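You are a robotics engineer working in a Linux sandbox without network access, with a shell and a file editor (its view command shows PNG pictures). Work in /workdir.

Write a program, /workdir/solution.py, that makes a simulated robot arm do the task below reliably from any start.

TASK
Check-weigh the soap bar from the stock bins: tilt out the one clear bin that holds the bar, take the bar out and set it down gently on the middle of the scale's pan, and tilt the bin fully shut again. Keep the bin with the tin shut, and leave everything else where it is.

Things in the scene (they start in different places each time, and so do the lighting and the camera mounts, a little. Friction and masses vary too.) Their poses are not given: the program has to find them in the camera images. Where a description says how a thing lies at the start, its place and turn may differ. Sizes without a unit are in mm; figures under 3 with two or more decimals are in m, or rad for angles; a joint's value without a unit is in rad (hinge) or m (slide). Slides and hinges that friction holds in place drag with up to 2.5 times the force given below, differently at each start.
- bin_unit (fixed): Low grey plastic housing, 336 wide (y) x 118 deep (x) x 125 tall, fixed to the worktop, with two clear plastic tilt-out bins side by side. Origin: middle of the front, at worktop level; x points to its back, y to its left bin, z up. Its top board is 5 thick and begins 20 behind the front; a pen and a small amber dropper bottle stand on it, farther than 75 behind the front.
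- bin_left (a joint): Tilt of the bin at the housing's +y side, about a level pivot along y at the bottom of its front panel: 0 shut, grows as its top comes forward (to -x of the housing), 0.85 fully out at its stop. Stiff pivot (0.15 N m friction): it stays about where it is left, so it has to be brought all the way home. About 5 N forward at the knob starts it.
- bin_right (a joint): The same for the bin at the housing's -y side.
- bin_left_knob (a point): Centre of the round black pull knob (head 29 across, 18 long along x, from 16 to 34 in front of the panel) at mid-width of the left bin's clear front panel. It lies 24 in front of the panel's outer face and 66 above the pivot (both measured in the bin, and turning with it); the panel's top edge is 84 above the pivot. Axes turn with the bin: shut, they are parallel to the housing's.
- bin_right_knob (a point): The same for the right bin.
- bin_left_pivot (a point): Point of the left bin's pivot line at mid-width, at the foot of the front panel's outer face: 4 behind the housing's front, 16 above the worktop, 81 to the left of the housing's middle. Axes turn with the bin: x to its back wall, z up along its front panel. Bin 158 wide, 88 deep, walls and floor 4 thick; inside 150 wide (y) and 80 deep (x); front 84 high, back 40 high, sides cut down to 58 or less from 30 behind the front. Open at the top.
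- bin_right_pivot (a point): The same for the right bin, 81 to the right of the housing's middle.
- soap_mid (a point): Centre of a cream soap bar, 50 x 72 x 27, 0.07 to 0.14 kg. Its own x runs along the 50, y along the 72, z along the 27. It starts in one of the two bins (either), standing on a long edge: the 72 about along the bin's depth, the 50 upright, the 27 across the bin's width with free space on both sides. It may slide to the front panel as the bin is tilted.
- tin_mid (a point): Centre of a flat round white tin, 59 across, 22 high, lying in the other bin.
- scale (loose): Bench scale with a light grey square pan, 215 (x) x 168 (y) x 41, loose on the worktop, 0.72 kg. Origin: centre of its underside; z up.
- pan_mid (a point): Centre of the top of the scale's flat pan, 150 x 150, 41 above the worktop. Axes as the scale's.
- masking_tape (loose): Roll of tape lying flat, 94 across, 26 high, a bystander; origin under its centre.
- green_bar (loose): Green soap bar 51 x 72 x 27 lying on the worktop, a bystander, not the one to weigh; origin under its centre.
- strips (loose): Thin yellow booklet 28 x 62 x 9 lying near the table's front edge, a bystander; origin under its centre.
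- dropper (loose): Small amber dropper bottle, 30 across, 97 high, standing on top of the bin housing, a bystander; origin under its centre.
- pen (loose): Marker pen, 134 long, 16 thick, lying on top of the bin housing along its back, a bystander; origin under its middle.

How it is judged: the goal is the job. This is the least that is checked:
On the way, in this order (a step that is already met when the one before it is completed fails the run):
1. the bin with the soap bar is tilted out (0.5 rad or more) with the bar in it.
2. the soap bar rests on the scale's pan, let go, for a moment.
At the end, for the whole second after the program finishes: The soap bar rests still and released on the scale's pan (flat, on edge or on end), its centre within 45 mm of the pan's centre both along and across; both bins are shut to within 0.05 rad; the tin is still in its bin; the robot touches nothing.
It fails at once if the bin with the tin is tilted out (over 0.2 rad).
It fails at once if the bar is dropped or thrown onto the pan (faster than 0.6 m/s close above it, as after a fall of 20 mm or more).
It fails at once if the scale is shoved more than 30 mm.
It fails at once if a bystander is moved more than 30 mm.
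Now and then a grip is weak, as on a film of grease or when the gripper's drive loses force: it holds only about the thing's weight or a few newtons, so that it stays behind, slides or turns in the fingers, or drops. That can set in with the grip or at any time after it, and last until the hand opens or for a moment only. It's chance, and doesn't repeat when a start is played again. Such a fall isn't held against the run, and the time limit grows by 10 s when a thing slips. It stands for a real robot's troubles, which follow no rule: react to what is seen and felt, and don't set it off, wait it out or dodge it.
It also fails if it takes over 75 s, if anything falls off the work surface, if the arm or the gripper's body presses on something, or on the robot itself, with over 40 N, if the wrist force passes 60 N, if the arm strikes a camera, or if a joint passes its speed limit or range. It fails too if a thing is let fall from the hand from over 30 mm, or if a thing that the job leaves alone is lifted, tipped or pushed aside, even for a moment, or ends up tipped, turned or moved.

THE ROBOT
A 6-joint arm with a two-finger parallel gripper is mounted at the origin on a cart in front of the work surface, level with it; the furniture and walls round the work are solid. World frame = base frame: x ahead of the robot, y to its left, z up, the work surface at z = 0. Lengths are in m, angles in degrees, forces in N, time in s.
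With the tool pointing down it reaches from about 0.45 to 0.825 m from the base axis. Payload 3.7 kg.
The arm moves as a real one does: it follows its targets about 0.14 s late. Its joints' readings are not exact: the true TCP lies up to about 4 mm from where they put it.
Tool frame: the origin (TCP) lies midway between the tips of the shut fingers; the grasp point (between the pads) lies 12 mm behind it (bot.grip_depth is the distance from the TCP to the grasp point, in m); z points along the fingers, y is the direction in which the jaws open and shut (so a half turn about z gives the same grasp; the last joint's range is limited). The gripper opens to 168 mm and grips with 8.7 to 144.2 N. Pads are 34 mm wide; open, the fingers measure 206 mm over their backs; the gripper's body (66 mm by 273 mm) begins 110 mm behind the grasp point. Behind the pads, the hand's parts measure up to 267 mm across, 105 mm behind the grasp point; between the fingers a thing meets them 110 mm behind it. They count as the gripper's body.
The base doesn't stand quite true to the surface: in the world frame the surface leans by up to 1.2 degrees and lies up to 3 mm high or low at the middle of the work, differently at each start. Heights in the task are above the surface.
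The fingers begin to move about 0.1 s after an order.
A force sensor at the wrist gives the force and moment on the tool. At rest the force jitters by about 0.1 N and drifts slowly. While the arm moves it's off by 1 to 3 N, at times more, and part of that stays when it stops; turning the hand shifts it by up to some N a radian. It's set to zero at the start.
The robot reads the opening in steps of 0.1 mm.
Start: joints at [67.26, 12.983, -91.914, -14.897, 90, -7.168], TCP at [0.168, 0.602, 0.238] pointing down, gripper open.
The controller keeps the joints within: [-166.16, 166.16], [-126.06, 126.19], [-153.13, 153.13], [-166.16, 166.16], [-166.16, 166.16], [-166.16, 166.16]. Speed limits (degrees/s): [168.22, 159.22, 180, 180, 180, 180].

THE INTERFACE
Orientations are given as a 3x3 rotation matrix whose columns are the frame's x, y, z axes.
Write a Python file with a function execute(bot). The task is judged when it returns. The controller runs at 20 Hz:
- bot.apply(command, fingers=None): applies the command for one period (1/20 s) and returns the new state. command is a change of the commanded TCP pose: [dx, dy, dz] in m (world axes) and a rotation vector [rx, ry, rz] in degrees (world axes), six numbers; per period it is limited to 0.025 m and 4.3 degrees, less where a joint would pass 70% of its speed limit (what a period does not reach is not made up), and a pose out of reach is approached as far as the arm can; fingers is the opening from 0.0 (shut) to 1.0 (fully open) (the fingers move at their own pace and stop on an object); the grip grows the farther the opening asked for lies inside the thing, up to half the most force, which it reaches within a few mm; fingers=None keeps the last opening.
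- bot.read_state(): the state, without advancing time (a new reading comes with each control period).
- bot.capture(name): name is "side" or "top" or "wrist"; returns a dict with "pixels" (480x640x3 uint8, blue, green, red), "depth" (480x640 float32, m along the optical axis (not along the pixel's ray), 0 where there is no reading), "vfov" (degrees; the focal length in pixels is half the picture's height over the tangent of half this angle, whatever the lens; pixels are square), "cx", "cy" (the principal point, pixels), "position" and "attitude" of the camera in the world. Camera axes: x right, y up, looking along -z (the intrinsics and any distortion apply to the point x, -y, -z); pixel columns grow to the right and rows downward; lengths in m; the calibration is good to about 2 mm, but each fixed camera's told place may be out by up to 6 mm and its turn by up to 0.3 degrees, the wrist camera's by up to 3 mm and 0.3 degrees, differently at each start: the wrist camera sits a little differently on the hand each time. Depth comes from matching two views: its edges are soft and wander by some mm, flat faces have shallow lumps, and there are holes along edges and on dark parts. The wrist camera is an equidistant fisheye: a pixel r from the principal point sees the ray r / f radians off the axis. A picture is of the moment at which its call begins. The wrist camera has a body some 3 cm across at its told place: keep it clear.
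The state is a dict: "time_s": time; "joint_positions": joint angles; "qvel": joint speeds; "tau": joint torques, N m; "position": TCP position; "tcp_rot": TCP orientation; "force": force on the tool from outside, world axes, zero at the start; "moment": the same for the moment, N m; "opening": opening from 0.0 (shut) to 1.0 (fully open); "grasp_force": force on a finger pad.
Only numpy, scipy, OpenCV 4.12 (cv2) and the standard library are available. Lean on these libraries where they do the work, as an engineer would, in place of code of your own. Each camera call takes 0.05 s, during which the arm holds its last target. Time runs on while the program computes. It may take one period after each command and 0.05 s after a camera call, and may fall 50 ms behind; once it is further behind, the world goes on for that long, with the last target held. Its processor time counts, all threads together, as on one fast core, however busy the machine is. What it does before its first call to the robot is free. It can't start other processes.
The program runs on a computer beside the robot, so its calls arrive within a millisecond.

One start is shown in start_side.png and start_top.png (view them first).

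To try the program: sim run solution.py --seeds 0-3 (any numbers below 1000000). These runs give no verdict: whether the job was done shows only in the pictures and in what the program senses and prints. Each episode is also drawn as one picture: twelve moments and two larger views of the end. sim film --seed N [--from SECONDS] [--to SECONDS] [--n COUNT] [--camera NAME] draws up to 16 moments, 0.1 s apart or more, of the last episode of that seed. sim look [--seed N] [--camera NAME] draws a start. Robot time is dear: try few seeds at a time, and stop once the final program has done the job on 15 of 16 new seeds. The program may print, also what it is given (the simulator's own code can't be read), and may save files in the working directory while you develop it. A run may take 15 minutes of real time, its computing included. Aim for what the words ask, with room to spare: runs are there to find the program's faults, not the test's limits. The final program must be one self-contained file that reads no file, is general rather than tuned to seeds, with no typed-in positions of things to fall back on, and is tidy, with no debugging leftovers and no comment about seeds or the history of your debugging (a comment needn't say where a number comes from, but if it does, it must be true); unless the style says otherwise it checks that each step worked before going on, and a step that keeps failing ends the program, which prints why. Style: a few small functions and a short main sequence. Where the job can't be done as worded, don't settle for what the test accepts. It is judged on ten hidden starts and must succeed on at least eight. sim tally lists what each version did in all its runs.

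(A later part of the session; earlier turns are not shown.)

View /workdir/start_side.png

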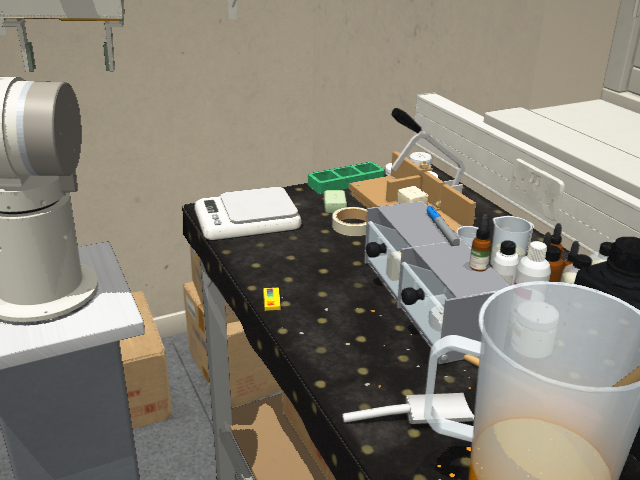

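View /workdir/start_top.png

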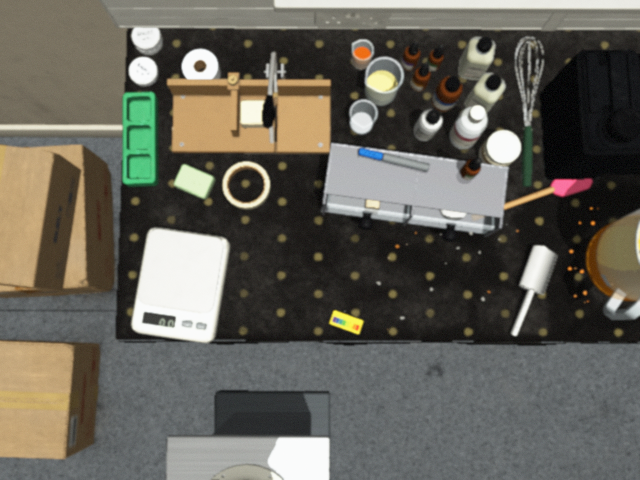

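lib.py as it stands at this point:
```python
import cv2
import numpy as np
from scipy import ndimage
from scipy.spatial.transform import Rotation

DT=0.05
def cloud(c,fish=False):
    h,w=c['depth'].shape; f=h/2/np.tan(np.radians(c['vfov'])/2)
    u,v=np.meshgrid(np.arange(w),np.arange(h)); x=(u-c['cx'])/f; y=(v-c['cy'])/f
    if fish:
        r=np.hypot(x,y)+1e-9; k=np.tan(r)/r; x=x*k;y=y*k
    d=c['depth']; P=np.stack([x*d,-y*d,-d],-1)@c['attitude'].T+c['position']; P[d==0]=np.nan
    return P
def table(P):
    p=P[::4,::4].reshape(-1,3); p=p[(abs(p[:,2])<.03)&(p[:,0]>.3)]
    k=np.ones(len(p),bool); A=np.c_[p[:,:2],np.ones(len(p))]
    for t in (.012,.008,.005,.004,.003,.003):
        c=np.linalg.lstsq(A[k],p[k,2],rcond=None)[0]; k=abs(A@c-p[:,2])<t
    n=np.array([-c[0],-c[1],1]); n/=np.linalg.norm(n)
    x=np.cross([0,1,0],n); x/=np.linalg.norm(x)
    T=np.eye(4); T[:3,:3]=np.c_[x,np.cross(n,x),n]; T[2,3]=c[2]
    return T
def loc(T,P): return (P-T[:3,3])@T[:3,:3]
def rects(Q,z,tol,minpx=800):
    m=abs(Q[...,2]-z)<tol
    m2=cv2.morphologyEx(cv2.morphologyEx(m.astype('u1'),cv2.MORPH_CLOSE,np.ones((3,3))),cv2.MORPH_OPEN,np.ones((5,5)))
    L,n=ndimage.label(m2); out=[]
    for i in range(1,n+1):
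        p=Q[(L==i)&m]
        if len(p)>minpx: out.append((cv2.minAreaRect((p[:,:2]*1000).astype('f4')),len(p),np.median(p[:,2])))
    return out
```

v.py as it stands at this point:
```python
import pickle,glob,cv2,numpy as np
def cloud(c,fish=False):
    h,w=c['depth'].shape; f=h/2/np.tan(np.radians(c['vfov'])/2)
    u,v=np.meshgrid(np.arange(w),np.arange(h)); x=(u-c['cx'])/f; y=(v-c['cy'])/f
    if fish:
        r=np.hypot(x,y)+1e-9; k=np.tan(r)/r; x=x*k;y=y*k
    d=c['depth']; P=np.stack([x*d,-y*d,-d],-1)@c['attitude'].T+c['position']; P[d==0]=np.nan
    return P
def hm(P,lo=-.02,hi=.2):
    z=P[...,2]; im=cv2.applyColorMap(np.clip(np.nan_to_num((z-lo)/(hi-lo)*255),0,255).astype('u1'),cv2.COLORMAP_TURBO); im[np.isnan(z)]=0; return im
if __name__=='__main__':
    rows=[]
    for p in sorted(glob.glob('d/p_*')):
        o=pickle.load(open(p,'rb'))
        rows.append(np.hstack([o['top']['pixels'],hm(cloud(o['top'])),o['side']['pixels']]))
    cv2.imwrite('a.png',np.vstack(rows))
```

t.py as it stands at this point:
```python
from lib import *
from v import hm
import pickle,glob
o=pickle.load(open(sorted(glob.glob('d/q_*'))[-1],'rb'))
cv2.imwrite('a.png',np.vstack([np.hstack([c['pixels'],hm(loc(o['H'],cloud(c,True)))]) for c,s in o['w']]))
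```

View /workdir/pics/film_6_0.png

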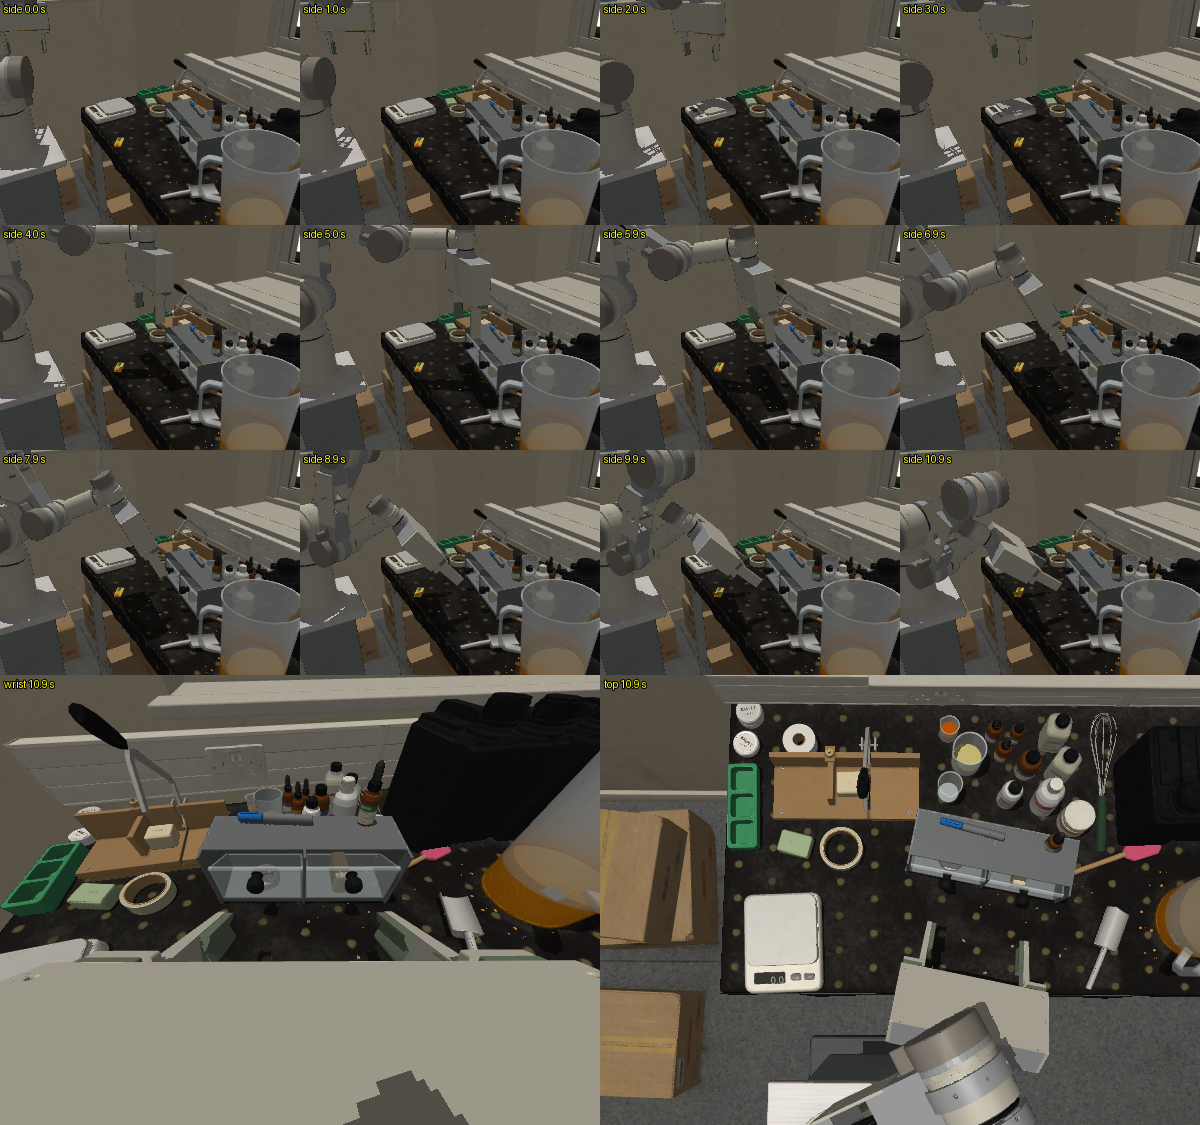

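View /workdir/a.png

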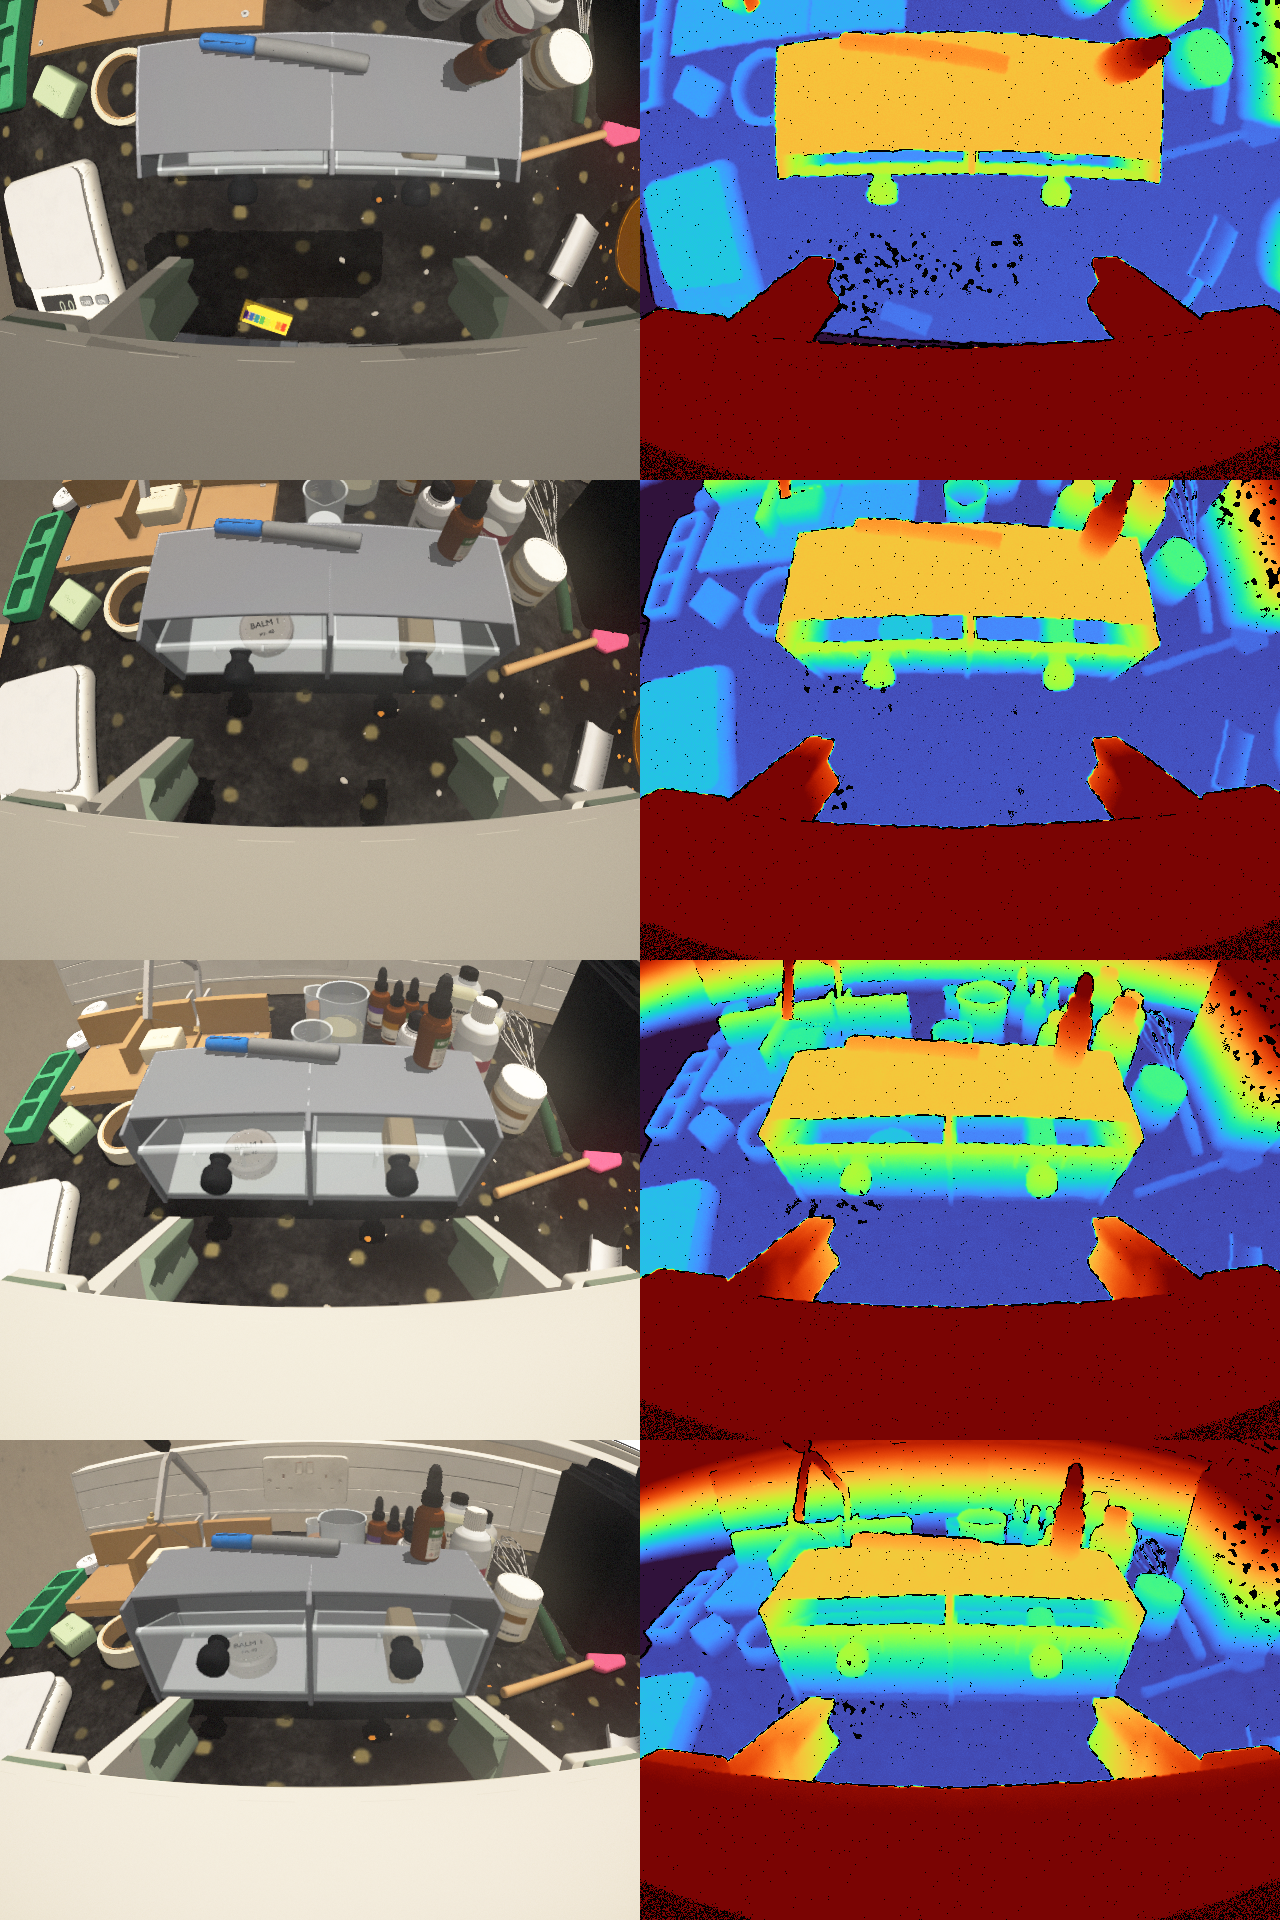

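```bash
cd /workdir; cat > kin.py <<'E'
import numpy as np,pickle,glob
from scipy.spatial.transform import Rotation as Ro
from scipy.optimize import least_squares
def R(a,t): return Ro.from_euler(a,t).as_matrix()
def fk(q,g,full=False):
    q=np.radians(q); d1,a2,a3,d4,d5,d6=g
    M=R('z',q[0]); p=np.array([0,0,d1]); pts=[p]
    M=M@R('y',q[1]); p=p+M@[0,0,a2]; pts.append(p)
    M=M@R('y',-q[2]); p=p+M@[0,0,a3]; pts.append(p)
    M=M@R('y',q[3]); p=p+M@[0,d4,0]; p=p+M@[0,0,d5]; pts.append(p)
    M=M@R('z',q[4]); M=M@R('x',np.pi/2)  # z-> -y
    return M,p,pts
o=pickle.load(open(sorted(glob.glob('d/q_*'))[-1],'rb'))
L=o['log'][::4]
def fk2(q,g):
    q=np.array(q,float); q[4]=180-q[4] if g[6]<0 else q[4]
    M,p,_=fk(q,g[:6]); return p+M[:,2]*g[5],M
if __name__=='__main__':
  for sg in(1,-1):
    r=least_squares(lambda g:np.concatenate([fk2(s['joint_positions'],list(g)+[sg])[0]-s['position'] for s in L]),[.15,.4,.4,.1,.1,.3])
    print(sg,r.x,np.abs(r.fun).max())
    s=L[-1];p,M=fk2(s['joint_positions'],list(r.x)+[sg]);print(s['joint_positions'],np.round(M.T@s['tcp_rot'],3),np.degrees(np.arctan2(*(M.T@s['tcp_rot'])[[1,0],0])))
E
python3 kin.py
```

```text
1 [0.30958 0.3346  0.32574 0.078   0.23016 0.31339] 1.2745265953739704e-10
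[ -66.91398848   72.21936511 -144.61391268 -155.79510649  143.43656028
  -54.93567269] [[ 0.819 -0.574  0.   ]
 [ 0.574  0.819  0.   ]
 [ 0.     0.     1.   ]] 35.06432731148829
-1 [-0.24172666  0.24659148  0.16206319  0.09462121  0.41734341 -0.25062923] 0.06256389987371876
[ -66.91398848   72.21936511 -144.61391268 -155.79510649  143.43656028
  -54.93567269] [[-0.238  0.167  0.957]
 [ 0.574  0.819  0.   ]
 [-0.783  0.55  -0.29 ]] 112.4668416497789
```

```bash
cd /workdir; cat > t.py <<'E'
from lib import *
from v import hm
import pickle,glob
for p in sorted(glob.glob('d/p_*')):
    o=pickle.load(open(p,'rb')); P=cloud(o['top'])
    m=(P[...,2]>.15)&(P[...,0]<.85)&(P[...,0]>.3);L,n=ndimage.label(m)
    for i in range(1,n+1):
        q=P[L==i]
        if len(q)>30: print(len(q),np.round(q.min(0),3),np.round(q.max(0),3))
    print()
o=pickle.load(open(sorted(glob.glob('d/q_*'))[-1],'rb'))
def plot(p,i,j,lo,hi,sc=3,col=None):
    w,h=int((hi[0]-lo[0])*sc),int((hi[1]-lo[1])*sc); im=np.full((h,w,3),255,'u1')
    for g in range(-400,400,10):
        c=(150,150,255) if g==0 else (190,)*3 if g%50==0 else (235,)*3
        cv2.line(im,(int((g-lo[0])*sc),0),(int((g-lo[0])*sc),h),c);cv2.line(im,(0,int((hi[1]-g)*sc)),(w,int((hi[1]-g)*sc)),c)
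    u=((p[:,i]-lo[0])*sc).astype(int);v=((hi[1]-p[:,j])*sc).astype(int);k=(u>=0)&(u<w)&(v>=0)&(v<h);im[v[k],u[k]]=0
    return im
rows=[]
for c,s in o['w']:
    P=cloud(c,True).reshape(-1,3);P=P[np.isfinite(P[:,0])];Q=loc(o['H'],P)*1000
    F=(P-s['position'])@s['tcp_rot']*1000;F=F[(F[:,2]<15)&(F[:,1]>60)&(F[:,1]<140)]
    rows.append(np.hstack([plot(Q[abs(Q[:,1]+81)<10],0,2,(-50,-10),(110,140)),plot(Q[(Q[:,2]>60)&(Q[:,2]<97)],1,0,(-180,-50),(180,100)),plot(F,0,2,(-50,-130),(50,20))]))
cv2.imwrite('a.png',np.vstack(rows))
cv2.imwrite('b.png',np.hstack([cv2.resize(o['side']['pixels'][:120,:160],None,fx=5,fy=5),cv2.resize(o['side2']['pixels'][100:400,150:450],None,fx=2,fy=2)]))
import inspect;open('pl.py','w').write('import numpy as np,cv2\n'+inspect.getsource(plot))
E
python3 t.py
```

View /workdir/a.png

View /workdir/b.png

```text
7594 [ 0.661 -0.722  0.15 ] [ 0.85  -0.582  0.273]
377 [ 0.702 -0.048  0.151] [ 0.844 -0.02   0.275]
256 [ 0.644 -0.356  0.15 ] [ 0.676 -0.324  0.212]
2252 [ 0.378 -0.717  0.15 ] [ 0.574 -0.652  0.268]

7220 [ 0.666 -0.73   0.15 ] [ 0.85  -0.591  0.276]
91 [ 0.829 -0.714  0.2  ] [ 0.85  -0.674  0.234]
403 [ 0.703 -0.061  0.15 ] [ 0.849 -0.033  0.286]
38 [ 0.754 -0.442  0.15 ] [ 0.771 -0.423  0.156]
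233 [ 0.616 -0.434  0.15 ] [ 0.647 -0.403  0.224]
1600 [ 0.424 -0.721  0.15 ] [ 0.582 -0.659  0.265]
293 [ 0.385 -0.7    0.15 ] [ 0.422 -0.657  0.235]

5897 [ 0.664 -0.701  0.15 ] [ 0.85  -0.592  0.279]
182 [ 0.718 -0.06   0.151] [ 0.85  -0.046  0.282]
88 [ 0.705 -0.053  0.153] [ 0.754 -0.029  0.29 ]
243 [ 0.63  -0.445  0.15 ] [ 0.66  -0.412  0.219]
892 [ 0.441 -0.7    0.15 ] [ 0.566 -0.663  0.221]
167 [ 0.383 -0.686  0.151] [ 0.399 -0.657  0.217]

7639 [ 0.657 -0.726  0.15 ] [ 0.85  -0.595  0.285]
485 [ 0.692 -0.063  0.151] [ 0.849 -0.032  0.286]
131 [ 0.743 -0.448  0.15 ] [ 0.766 -0.424  0.165]
244 [ 0.615 -0.421  0.15 ] [ 0.642 -0.393  0.222]
1508 [ 0.424 -0.714  0.15 ] [ 0.569 -0.665  0.268]
189 [ 0.379 -0.695  0.151] [ 0.401 -0.664  0.228]
```

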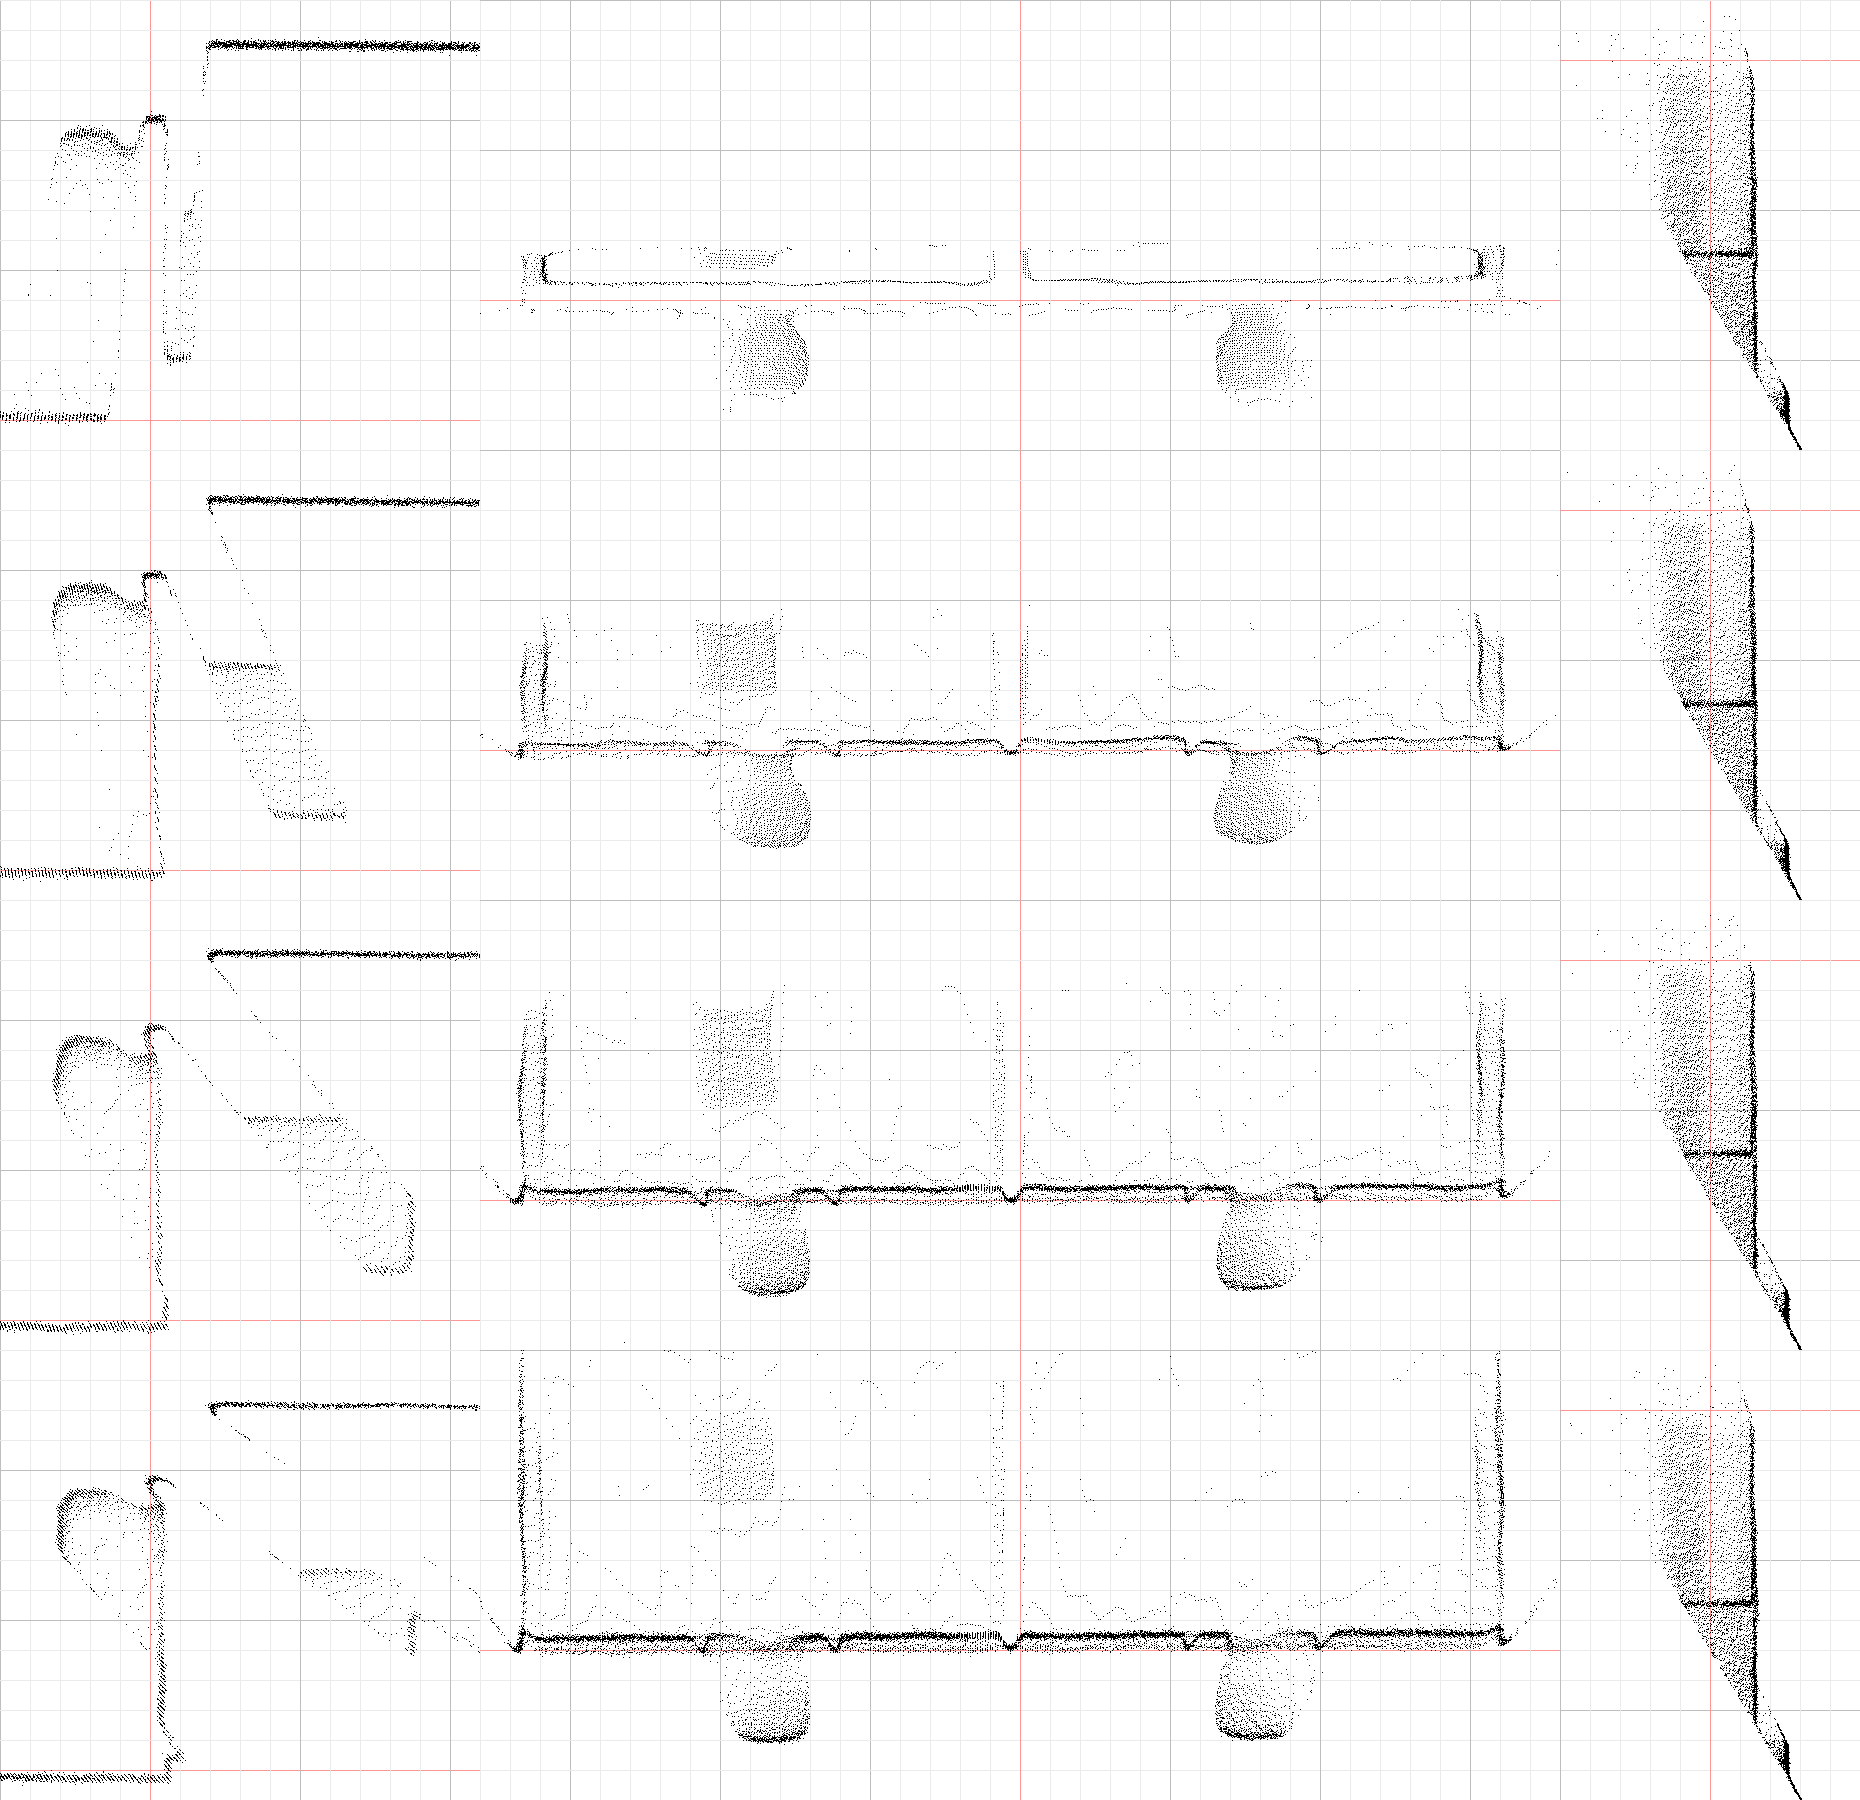

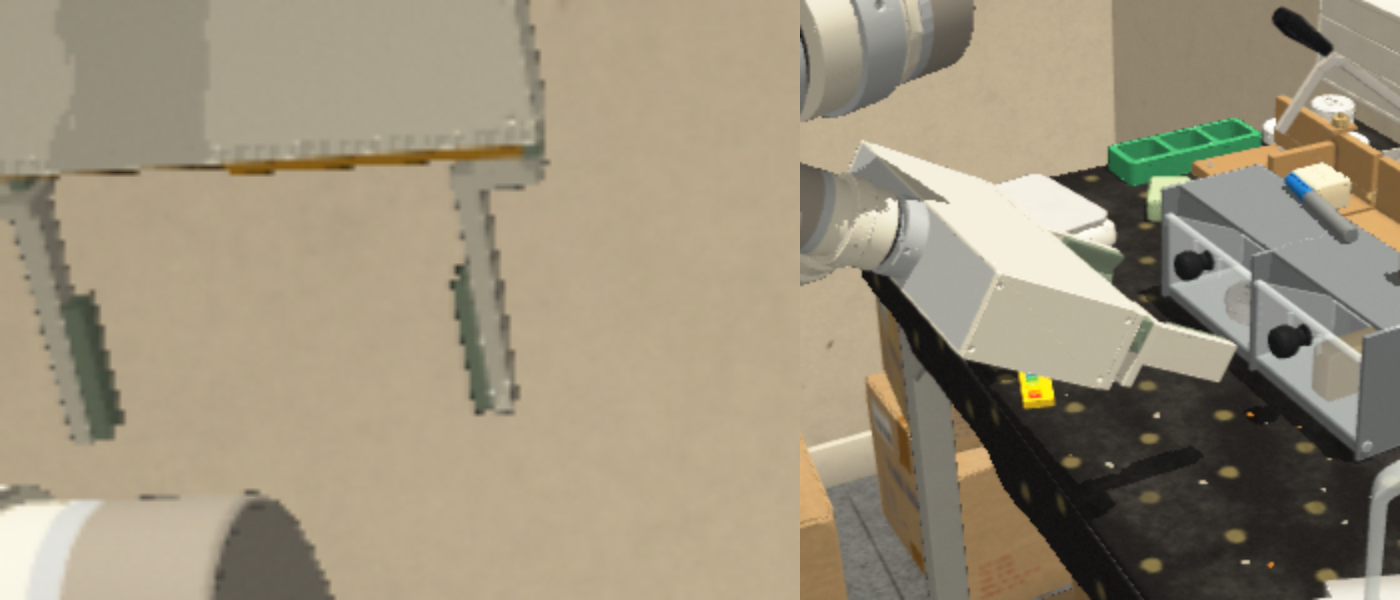

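```bash
cd /workdir; cat > solution.py <<'E'
"""Check-weigh the soap bar: tilt its bin out, set the bar on the scale, shut the bin.

Lengths are in m and angles in rad. Poses are 4x4 matrices.
"""
import cv2
import numpy as np
from scipy import ndimage
from scipy.spatial import cKDTree
from scipy.spatial.transform import Rotation

PERIOD = 0.05
TRIES = 4

MAX_OPENING = 0.168
PAD_HALF = 0.017
GRIP_DEPTH = 0.012
ASTRIDE = 0.052                 # opening that clears the knob on both sides
LEAN = 0.21                     # the arm folds up if the hand leans much more at the bins

HOUSING_TOP = 0.125
BOARD_FRONT = 0.020
BIN_Y = 0.081
BIN_FLOOR = 0.004
KNOB = (-0.025, 0, 0.066)       # points in the bin's frame
RIM = (0.002, 0, 0.084)
FULLY_OUT = 0.85
HALF_OUT = 0.52
PAN_TOP = 0.041


class Failure(Exception):
    """A step cannot be done."""


# ---------------------------------------------------------------- geometry

def frame(xyz=(0, 0, 0), tilt=0.0, yaw=0.0):
    """A pose turned by yaw about z whose top then tilts towards its own -x."""
    pose = np.eye(4)
    pose[:3, :3] = Rotation.from_euler("ZY", [yaw, -tilt]).as_matrix()
    pose[:3, 3] = xyz
    return pose


def hand(xyz, lean=0.0, yaw=0.0):
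    """A tool pose pointing down, its wrist leaning towards its own -x."""
    return frame(xyz, lean, yaw) @ np.diag([1.0, -1.0, -1.0, 1.0])


def local(pose, points):
    return (points - pose[:3, 3]) @ pose[:3, :3]


def inside(points, low, high):
    return np.all((points > low) & (points < high), axis=-1)


def difference(start, end):
    """Shift and rotation vector that lead from one pose to another."""
    turn = Rotation.from_matrix(end[:3, :3] @ start[:3, :3].T).as_rotvec()
    return np.r_[end[:3, 3] - start[:3, 3], turn]


def advanced(pose, change):
    new = pose.copy()
    new[:3, 3] += change[:3]
    new[:3, :3] = Rotation.from_rotvec(change[3:]).as_matrix() @ pose[:3, :3]
    return new


def bin_frame(housing, side, tilt):
    return housing @ frame((0.004, side * BIN_Y, 0.016), tilt)


# ---------------------------------------------------------------- motion

class Arm:
    """Keeps track of the commanded tool pose and moves it along guarded paths."""

    def __init__(self, bot):
        self.bot = bot
        self.state = bot.read_state()
        self.target = self.pose()

    def pose(self):
        pose = np.eye(4)
        pose[:3, :3], pose[:3, 3] = self.state["tcp_rot"], self.state["position"]
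        return pose

    def gap(self):
        return self.state["opening"] * MAX_OPENING

    def step(self, pose, gap=None):
        change = difference(self.target, pose)
        fingers = None if gap is None else float(np.clip(gap / MAX_OPENING, 0, 1))
        self.state = self.bot.apply(np.r_[change[:3], np.degrees(change[3:])], fingers)
        self.target = pose

    def wait(self, seconds):
        for _ in range(round(seconds / PERIOD)):
            self.step(self.target)

    def fingers(self, gap):
        """Order an opening and wait until the fingers have stopped."""
        self.step(self.target, gap)
        self.wait(0.2)
        for _ in range(40):
            before = self.gap()
            self.wait(0.1)
            if abs(self.gap() - before) < 0.0003:
                break

    def move(self, *poses, speed=0.25, limit=25.0, gap=None, comply=False):
        """Pass through the poses; stop and return False if the force changes by over limit.

        With comply, the hand gives way to forces across its path.
        """
        poses = [self.target, *poses]
        legs = [difference(a, b) for a, b in zip(poses, poses[1:])]
        ends = np.cumsum([0] + [max(np.linalg.norm(leg[:3]) / speed, np.linalg.norm(leg[3:]) / 0.9, 1e-4)
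                                for leg in legs])
        ramp = min(0.4, ends[-1])
        clock = np.arange(PERIOD / 2, ends[-1] + ramp + PERIOD, PERIOD)
        pace = np.clip(np.minimum(clock, clock[-1] + PERIOD / 2 - clock) / ramp, 0, 1)
        progress = np.cumsum(pace) / pace.sum() * ends[-1]
        rest_force, given = self.state["force"], np.zeros(6)
        for at in np.r_[progress, [ends[-1]] * 3]:
            i = min(np.searchsorted(ends, at), len(legs)) - 1
            self.step(advanced(poses[i], legs[i] * (at - ends[i]) / (ends[i + 1] - ends[i]) + given), gap)
            force = self.state["force"] - rest_force
            if np.linalg.norm(force) > limit:
                self.step(self.pose())
                self.wait(0.2)
                return False
            if comply:
                along = legs[i][:3] / (np.linalg.norm(legs[i][:3]) + 1e-9)
                given[:3] += 2e-5 * (force - along * (force @ along))
        return True

    def travel(self, *poses, **options):
        """Move through free space and come to rest."""
        if not self.move(*poses, **options):
            raise Failure("the hand met something on a path that should be free")
        self.wait(0.15)
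        self.target = self.pose()

    def rise(self, height):
        """The present pose, lifted to the given height if it is below it."""
        return advanced(self.target, np.r_[0, 0, max(0, height - self.target[2, 3]), 0, 0, 0])

    def look(self, pose, *via):
        """Go to a viewpoint, up first, and return the wrist camera's points."""
        self.travel(self.rise(0.15), *via, pose, speed=0.3)
        return point_cloud(self.bot, "wrist")


# ---------------------------------------------------------------- perception

def point_cloud(bot, camera):
    """World point of every pixel, NaN where there is no reading."""
    shot = bot.capture(camera)
    rows, columns = np.indices(shot["depth"].shape, dtype=np.float32)
    focal = len(rows) / 2 / np.tan(np.radians(shot["vfov"]) / 2)
    x, y = (columns - shot["cx"]) / focal, (rows - shot["cy"]) / focal
    if camera == "wrist":
        angle = np.hypot(x, y) + 1e-9
        x, y = x * np.tan(angle) / angle, y * np.tan(angle) / angle
    depth = np.where(shot["depth"] > 0, shot["depth"], np.nan)
    return np.stack([x * depth, -y * depth, -depth], -1) @ shot["attitude"].T + shot["position"]


def blobs(points, mask, least):
    """Points of each solid patch of the mask with enough pixels, largest first."""
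    solid = cv2.morphologyEx(mask.astype(np.uint8), cv2.MORPH_CLOSE, np.ones((3, 3)))
    labels, _ = ndimage.label(cv2.morphologyEx(solid, cv2.MORPH_OPEN, np.ones((5, 5))))
    labels[~mask] = 0
    sizes = np.bincount(labels.ravel())
    return [points[labels == i] for i in np.argsort(-sizes) if i and sizes[i] >= least]


def rectangle(points):
    """Frame and (x, y) size of the level rectangle round the points, turned by 45 degrees at most."""
    centre, size, degrees = cv2.minAreaRect((points[:, :2] * 1000).astype(np.float32))
    quarters = round(degrees / 90)
    pose = frame((centre[0] / 1000, centre[1] / 1000, np.median(points[:, 2])),
                 yaw=np.radians(degrees - 90 * quarters))
    return pose, np.roll(size, quarters) / 1000


def find_worktop(cloud):
    points = cloud[::4, ::4][np.abs(cloud[::4, ::4, 2]) < 0.03]
    points = points[points[:, 0] > 0.3]
    terms = np.c_[points[:, :2], np.ones(len(points))]
    keep = np.ones(len(points), bool)
    for band in (0.012, 0.008, 0.005, 0.004, 0.003, 0.003):
        plane = np.linalg.lstsq(terms[keep], points[keep, 2], rcond=None)[0]
        keep = np.abs(terms @ plane - points[:, 2]) < band
    return advanced(np.eye(4), np.r_[0, 0, plane[2], plane[1], -plane[0], 0])


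def find_plate(cloud, worktop, height, size, name):
    """Frame at the middle of the level plate with the given height and size."""
    points = local(worktop, cloud)
    for offset in (0, 0.002, -0.002, 0.004, -0.004):
        for patch in blobs(points, np.abs(points[..., 2] - height - offset) < 0.0045, 1500):
            pose, found = rectangle(patch)
            if np.abs(found - size).max() < 0.016:
                return worktop @ pose
    raise Failure(f"cannot find the {name}")


def find_pan(cloud, worktop):
    """Frame at the middle of the pan's top, with the worktop's axes."""
    pan = worktop.copy()
    pan[:3, 3] = find_plate(cloud, worktop, PAN_TOP, (0.15, 0.15), "scale's pan")[:3, 3]
    return pan


def refine_housing(cloud, housing):
    """Correct the housing's frame by the top board's front edge and the two knobs."""
    points = local(housing, cloud)
    points = points[inside(points, (-0.06, -0.15, 0.07), (0.06, 0.15, 0.14))]
    board = points[(points[:, 2] > 0.112) & (np.abs(points[:, 1]) > 0.025)]
    if len(board) < 2000:
        raise Failure("cannot see the housing's top board")
    top = np.median(board[:, 2])
    board = board[np.abs(board[:, 2] - top) < 0.003]
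    strips = np.round(board[:, 1] / 0.01)
    ys = np.unique(strips)
    slope, edge = np.polyfit(ys * 0.01, [np.percentile(board[strips == y, 0], 1) for y in ys], 1)
    correction = frame((edge - BOARD_FRONT, 0, top - HOUSING_TOP), yaw=-np.arctan(slope))
    points = local(correction, points)
    knobs = [points[inside(points, (-0.032, y - 0.035, 0.089), (-0.012, y + 0.035, 0.105))]
             for y in (BIN_Y, -BIN_Y)]
    if min(map(len, knobs)) < 30:
        raise Failure("cannot see both knobs")
    return housing @ correction @ frame((0, np.mean([knob[:, 1].mean() for knob in knobs]), 0))


def find_soap_side(cloud, housing):
    """+1 for the left bin, -1 for the right: the bar stands 28 mm taller than the tin."""
    counts = {side: inside(local(bin_frame(housing, side, 0), cloud),
                           (0.010, -0.06, 0.048), (0.05, 0.06, 0.060)).sum() for side in (1, -1)}
    side = max(counts, key=counts.get)
    if counts[side] < 80 or counts[side] < 2 * counts[-side]:
        raise Failure("cannot tell which bin holds the bar")
    return side


def measure_tilt(cloud, housing, side):
    """The bin's tilt, from its front panel's rim on both sides of the knob."""
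    points = local(bin_frame(housing, side, 0), cloud)
    x, y, z = points[inside(points, (-0.09, -0.068, 0.035), (0.02, 0.068, 0.095))].T
    tilts = np.arctan2(-x, z)[(np.abs(np.hypot(x, z) - RIM[2]) < 0.004) & (np.abs(y) > 0.025)]
    if len(tilts) < 60:
        raise Failure("cannot see the bin's rim")
    return np.median(tilts[tilts > np.percentile(tilts, 85) - 0.12])


def top_face(points):
    """Frame and size of the top face of a block's points."""
    return rectangle(points[points[:, 2] > np.percentile(points[:, 2], 90) - 0.005])


def find_bar_in_bin(cloud, open_bin):
    """Frame and size of the bar's top face, in the bin's frame; None if it is not there."""
    points = local(open_bin, cloud)
    found = blobs(points, inside(points, (0.010, -0.068, 0.022), (0.079, 0.068, 0.095)), 400)
    return top_face(found[0]) if found else None


def find_bar_outside(cloud, scene):
    """Frame and size of the top face of the block that has appeared since the start, or None."""
    points = local(scene.worktop, cloud)
    low = inside(points, (0.3, -0.6, 0.015), (0.7, 0.4, 0.125))
    low &= ~inside(local(scene.housing, cloud), (-0.005, -0.18, 0), (0.3, 0.18, 0.2))
    low &= ~inside(local(scene.open_bin, cloud), (-0.042, -0.022, 0.04), (0, 0.022, 0.09))
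    low &= ~inside(local(scene.open_bin, cloud), (-0.010, -0.09, -0.01), (0.1, 0.09, 0.095))
    low[low] = np.isinf(scene.at_start.query(cloud[low], distance_upper_bound=0.01)[0])
    for patch in blobs(points, low, 400):
        top, size = top_face(patch)
        if 0.015 < size.min() and 0.035 < size.max() < 0.09:
            return scene.worktop @ top, size
    return None


def bar_in_hand(arm, size):
    """Pose, in the tool frame, of the middle of the held bar's underside (z up)."""
    upright = arm.pose() @ hand((0, 0, 0))
    points = local(upright, point_cloud(arm.bot, "wrist"))
    points = points[inside(points, (-0.05, -0.008, -0.035), (0.06, 0.008, 0.07))]
    if len(points) < 100:
        return None
    fits = []
    for tilt in np.radians(np.arange(-35, 55)):
        x, _, z = local(frame(tilt=tilt), points).T
        end, top = np.percentile(x, 95), np.percentile(z, 95)
        misfit = np.minimum(np.minimum(np.abs(x - end), np.abs(z - top)), 0.004).mean()
        fits.append((misfit, tilt, end, top))
    _, tilt, end, top = min(fits)
    return hand((0, 0, 0)) @ frame(tilt=tilt) @ frame((end - size[0] / 2, 0, top - size[1]))


# ---------------------------------------------------------------- the job

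class Scene:
    """Where the pan, the housing and the bar's bin are."""

    def __init__(self, arm):
        clouds = [point_cloud(arm.bot, "top")]
        self.worktop = find_worktop(clouds[0])
        board = find_plate(clouds[0], self.worktop, HOUSING_TOP, (0.098, 0.336), "bin housing")
        self.housing = board @ frame((-0.069, 0, -HOUSING_TOP))
        self.pan = find_pan(clouds[0], self.worktop)
        clouds.append(arm.look(view_above(self.pan)))
        self.pan = find_pan(clouds[1], self.worktop)
        clouds.append(arm.look(self.bin_view(0)))
        self.housing = refine_housing(clouds[2], self.housing)
        self.side = find_soap_side(clouds[2], self.housing)
        self.open_bin = bin_frame(self.housing, self.side, FULLY_OUT)
        points = np.vstack([cloud[::3, ::3].reshape(-1, 3) for cloud in clouds])
        self.at_start = cKDTree(points[np.abs(points[:, 2]) < 0.15])

    def bin_view(self, side):
        return self.housing @ hand((-0.085, side * BIN_Y, 0.16), LEAN)

    def at_bin(self, spot, tilt, offset, lean):
        """Tool pose at an offset (x ahead, z along the fingers) from a point of the tilted bin."""
        point = local(self.housing, (bin_frame(self.housing, self.side, tilt) @ frame(spot))[:3, 3])
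        return self.housing @ hand(point, lean) @ frame((offset[0], 0, offset[1]))


def view_above(pose):
    return hand((pose[0, 3] - 0.02, pose[1, 3], 0.19))


def pull_knob(arm, scene, tilt):
    """Pinch the knob and draw the bin half out."""
    arc = [scene.at_bin(KNOB, t, (-0.006, GRIP_DEPTH), t / 2) for t in np.linspace(tilt, HALF_OUT, 10)]
    arm.travel(arc[0] @ frame((-0.005, 0, -0.045)), gap=ASTRIDE)
    if arm.move(arc[0], speed=0.08, limit=10):
        arm.fingers(0.027)
        arm.move(*arc[1:], speed=0.03, limit=35, comply=True)
        arm.fingers(ASTRIDE)
    arm.travel(arm.target @ frame((-0.008, 0, -0.03)), speed=0.1, limit=45)


def press_rim(arm, scene, tilt):
    """Press the half-open bin's rim down with the fingertips until the bin meets its stop."""
    arc = [scene.at_bin(RIM, t, (0, 0), 0) for t in np.linspace(tilt, FULLY_OUT + 0.12, 10)]
    arm.travel(arc[0] @ frame((0, 0, -0.012)), gap=ASTRIDE)
    arm.move(*arc, speed=0.02, limit=18)


def push_shut(arm, scene, tilt):
    """Push the rim home with the fingers' edges, astride the knob, until the bin meets its stop."""
    arc = [scene.at_bin(RIM, t, (-PAD_HALF - 0.004, 0.012 + 0.008 * t), 0.14)
           for t in np.linspace(tilt, -0.12, 12)]
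    front = arc[0] @ frame((-0.01, 0, 0))
    arm.travel(front @ frame((0, 0, -0.035)), front, gap=ASTRIDE, speed=0.15)
    if arm.move(*arc[:-2], speed=0.04, limit=25):
        arm.move(*arc[-2:], speed=0.012, limit=12)
    arm.travel(arm.target @ frame((-0.012, 0, -0.01)), speed=0.1, limit=45)


def tilt_out(arm, scene):
    tilt = 0.0
    for _ in range(TRIES + 1):
        (pull_knob if tilt < 0.38 else press_rim)(arm, scene, tilt)
        cloud = arm.look(scene.bin_view(scene.side))
        tilt = measure_tilt(cloud, scene.housing, scene.side)
        print(f"bin tilted to {tilt:.2f} rad")
        if tilt > FULLY_OUT - 0.06:
            return cloud
    raise Failure("the bin does not come fully out")


def shut(arm, scene):
    for attempt in range(TRIES + 1):
        tilt = measure_tilt(arm.look(scene.bin_view(scene.side)), scene.housing, scene.side)
        print(f"bin at {tilt:.3f} rad")
        if tilt < 0.035:
            return
        if attempt < TRIES:
            push_shut(arm, scene, tilt)
    raise Failure("the bin does not shut")


def grasp(arm, pose, width):
    """Come down along the fingers and close them; True if they hold something that wide."""
    arm.travel(pose @ frame((0, 0, -0.06)), gap=width + 0.028)
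    arm.fingers(width + 0.028)
    if not arm.move(pose, speed=0.06, limit=10):
        return False
    arm.fingers(width - 0.016)
    return abs(arm.gap() - width) < 0.012 and arm.state["grasp_force"] > 2


def take_from_bin(arm, scene, top, size):
    """Grip the bar and draw it out between the panel and the top board, to beside the housing."""
    spot = local(scene.housing, (scene.open_bin @ frame((0.039, top[1, 3], 0.035)))[:3, 3])
    if not grasp(arm, scene.housing @ hand(spot, LEAN) @ frame((0, 0, GRIP_DEPTH)), size[1]):
        return False
    axes = scene.open_bin[:3, :3]
    out = [advanced(arm.target, np.r_[axes @ (0.003, 0, z), 0, 0, 0]) for z in (0.012, 0.062)]
    if not arm.move(*out, speed=0.06, limit=20) or arm.gap() < size[1] - 0.01:
        return False
    arm.travel(scene.housing @ hand((-0.072, spot[1], 0.135), 0.1),
               scene.housing @ hand((-0.072, 0.17, 0.135), -0.1, 0.6), speed=0.15)
    return True


def take_from_surface(arm, top, size):
    """Grip a bar that lies outside the bin from above and lift it."""
    if not grasp(arm, top @ hand((0, 0, -0.022)), size[1]):
        return False
    arm.travel(arm.rise(0.135), speed=0.15)
    return True


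def set_down(arm, scene, size):
    """Level the held bar over the middle of the pan and lower it until it touches."""
    held = arm.gap()
    bar = bar_in_hand(arm, size)
    if bar is None:
        return
    resting = scene.pan @ frame(yaw=np.pi / 2) @ np.linalg.inv(bar)
    heights = [advanced(resting, np.r_[0, 0, z, 0, 0, 0]) for z in (0.05, 0.015, -0.025)]
    arm.travel(*heights[:2], speed=0.15)
    if arm.gap() > held - 0.005:
        arm.move(heights[2], speed=0.012, limit=2.5)


def weigh(arm, scene, cloud):
    """Bring the bar to the middle of the pan from wherever it is seen to be."""
    in_bin, outside = find_bar_in_bin(cloud, scene.open_bin), None
    for _ in range(TRIES):
        if in_bin:
            top, size = in_bin
            if take_from_bin(arm, scene, top, size):
                set_down(arm, scene, (0.072, 0.050))
        elif outside:
            top, size = outside
            if take_from_surface(arm, top, size):
                set_down(arm, scene, (size[0], 0.027))
        else:
            raise Failure("cannot find the bar")
        arm.fingers(size[1] + 0.03)
        outside = find_bar_outside(arm.look(view_above(scene.pan)), scene)
        if outside:
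            offset = local(scene.pan, outside[0][:3, 3])
            print("bar's top at", np.round(offset * 1000), "mm from the pan's middle")
            if np.hypot(*offset[:2]) < 0.025:
                return
        in_bin = None
        if not outside:
            cloud = arm.look(scene.bin_view(scene.side))
            in_bin, outside = find_bar_in_bin(cloud, scene.open_bin), find_bar_outside(cloud, scene)
    raise Failure("the bar does not get to the pan")


def execute(bot):
    arm = Arm(bot)
    try:
        scene = Scene(arm)
        print("the bar is in the", "left" if scene.side > 0 else "right", "bin")
        cloud = tilt_out(arm, scene)
        weigh(arm, scene, cloud)
        shut(arm, scene)
        print("done")
    except Failure as failure:
        print("stopped:", failure)
E
cat > wrap.txt <<'E'

_execute=execute
def execute(bot):
    import pickle,sys,traceback
    class B:
        log=[];caps=[]
        def read_state(s): return bot.read_state()
        def capture(s,n):
            c=bot.capture(n); s.caps.append((n,c,bot.read_state())); return c
        def apply(s,c,f=None):
            r=bot.apply(c,f); fr=sys._getframe(1); names=[]
            while fr and fr.f_code.co_name!='execute': names.append(fr.f_code.co_name); fr=fr.f_back
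            s.log.append((r,c,f,names[::-1])); return r
    b=B()
    try: _execute(b)
    except Exception: print(traceback.format_exc())
    finally:
        tag='%05d'%int(abs(b.caps[0][1]['position'][0])*1e7%1e5)
        print('tag',tag,'min q3',round(min(l[0]['joint_positions'][2] for l in b.log),1))
        pickle.dump((b.log,b.caps),open('d/r_%s.pkl'%tag,'wb'))
E
cat > go.sh <<'E'
cat solution.py ${2:-/dev/null} wrap.txt > dbg.py; sim run dbg.py --seeds $1
E
cat > t.py <<'E'
import solution as S,pickle,glob,numpy as np
class B:
    def __init__(s,c): s.c=c
    def capture(s,n): return s.c
for p in sorted(glob.glob('d/p_*')):
    c=S.point_cloud(B(pickle.load(open(p,'rb'))['top']),'top');w=S.find_worktop(c)
    print(S.find_plate(c,w,.125,(.098,.336),'')[:3,3],S.find_pan(c,w)[:3,3])
o=pickle.load(open(sorted(glob.glob('d/q_*'))[-1],'rb'))
for c,s in o['w'][:3]:
    c=S.point_cloud(B(c),'wrist');H=S.refine_housing(c,o['H']);print(np.round(S.difference(o['H'],H),4),S.find_soap_side(c,H),[S.measure_tilt(c,H,k) for k in(1,-1)])
# worst-case elbow angle
def q3(T):
    w=T[:3,3]-.31339*T[:3,2]; r=np.hypot(*w[:2]); a=np.arctan2(w[1],w[0])-np.arcsin(.078/r)
    ax=np.array([-np.sin(a),np.cos(a),0]); d=np.cross(ax,T[:3,2]); d/=np.linalg.norm(d); d*=np.sign(d@[np.cos(a),np.sin(a),0])
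    v=w-.23016*d-.078*ax-[0,0,.30958]; return round(-np.degrees(np.arccos((v@v-.3346**2-.32574**2)/2/.3346/.32574)))
sc=S.Scene.__new__(S.Scene);sc.side=1
for yaw in(-.21,0,.21):
    sc.housing=H=S.frame((.53,-.21,0),yaw=yaw)
    print([q3(T) for T in(sc.bin_view(1),sc.at_bin(S.KNOB,.52,(-.014,-.02),.26),sc.at_bin(S.RIM,.97,(0,0),0),sc.at_bin(S.RIM,.85,(-.031,0),.14),H@S.hand((-.04,.1,.1),.21),H@S.hand((-.072,.1,.135),.1),H@S.hand((-.072,.17,.135),-.1,.6),S.hand((.43,0,.06),-.67,1.57),S.hand((.41,0,.19)))])
E
python3 t.py
```

```text
[ 0.62974171 -0.22615343  0.11981698] [0.47502271 0.12995107 0.03774484]
[ 0.62225833 -0.30787333  0.12675313] [0.48178562 0.01334979 0.04564242]
[ 0.63869521 -0.31064338  0.12743182] [0.47653809 0.13258237 0.04682192]
[ 0.6078825  -0.30744497  0.12712392] [0.44972039 0.01910773 0.03880909]
Traceback (most recent call last):
  File "/workdir/t.py", line 10, in <module>
    c=S.point_cloud(B(c),'wrist');H=S.refine_housing(c,o['H']);print(np.round(S.difference(o['H'],H),4),S.find_soap_side(c,H),[S.measure_tilt(c,H,k) for k in(1,-1)])
                                                                                                        ~~~~~~~~~~~~~~~~^^^^^
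  File "/workdir/solution.py", line 246, in find_soap_side
    raise Failure("cannot tell which bin holds the bar")
solution.Failure: cannot tell which bin holds the bar
```

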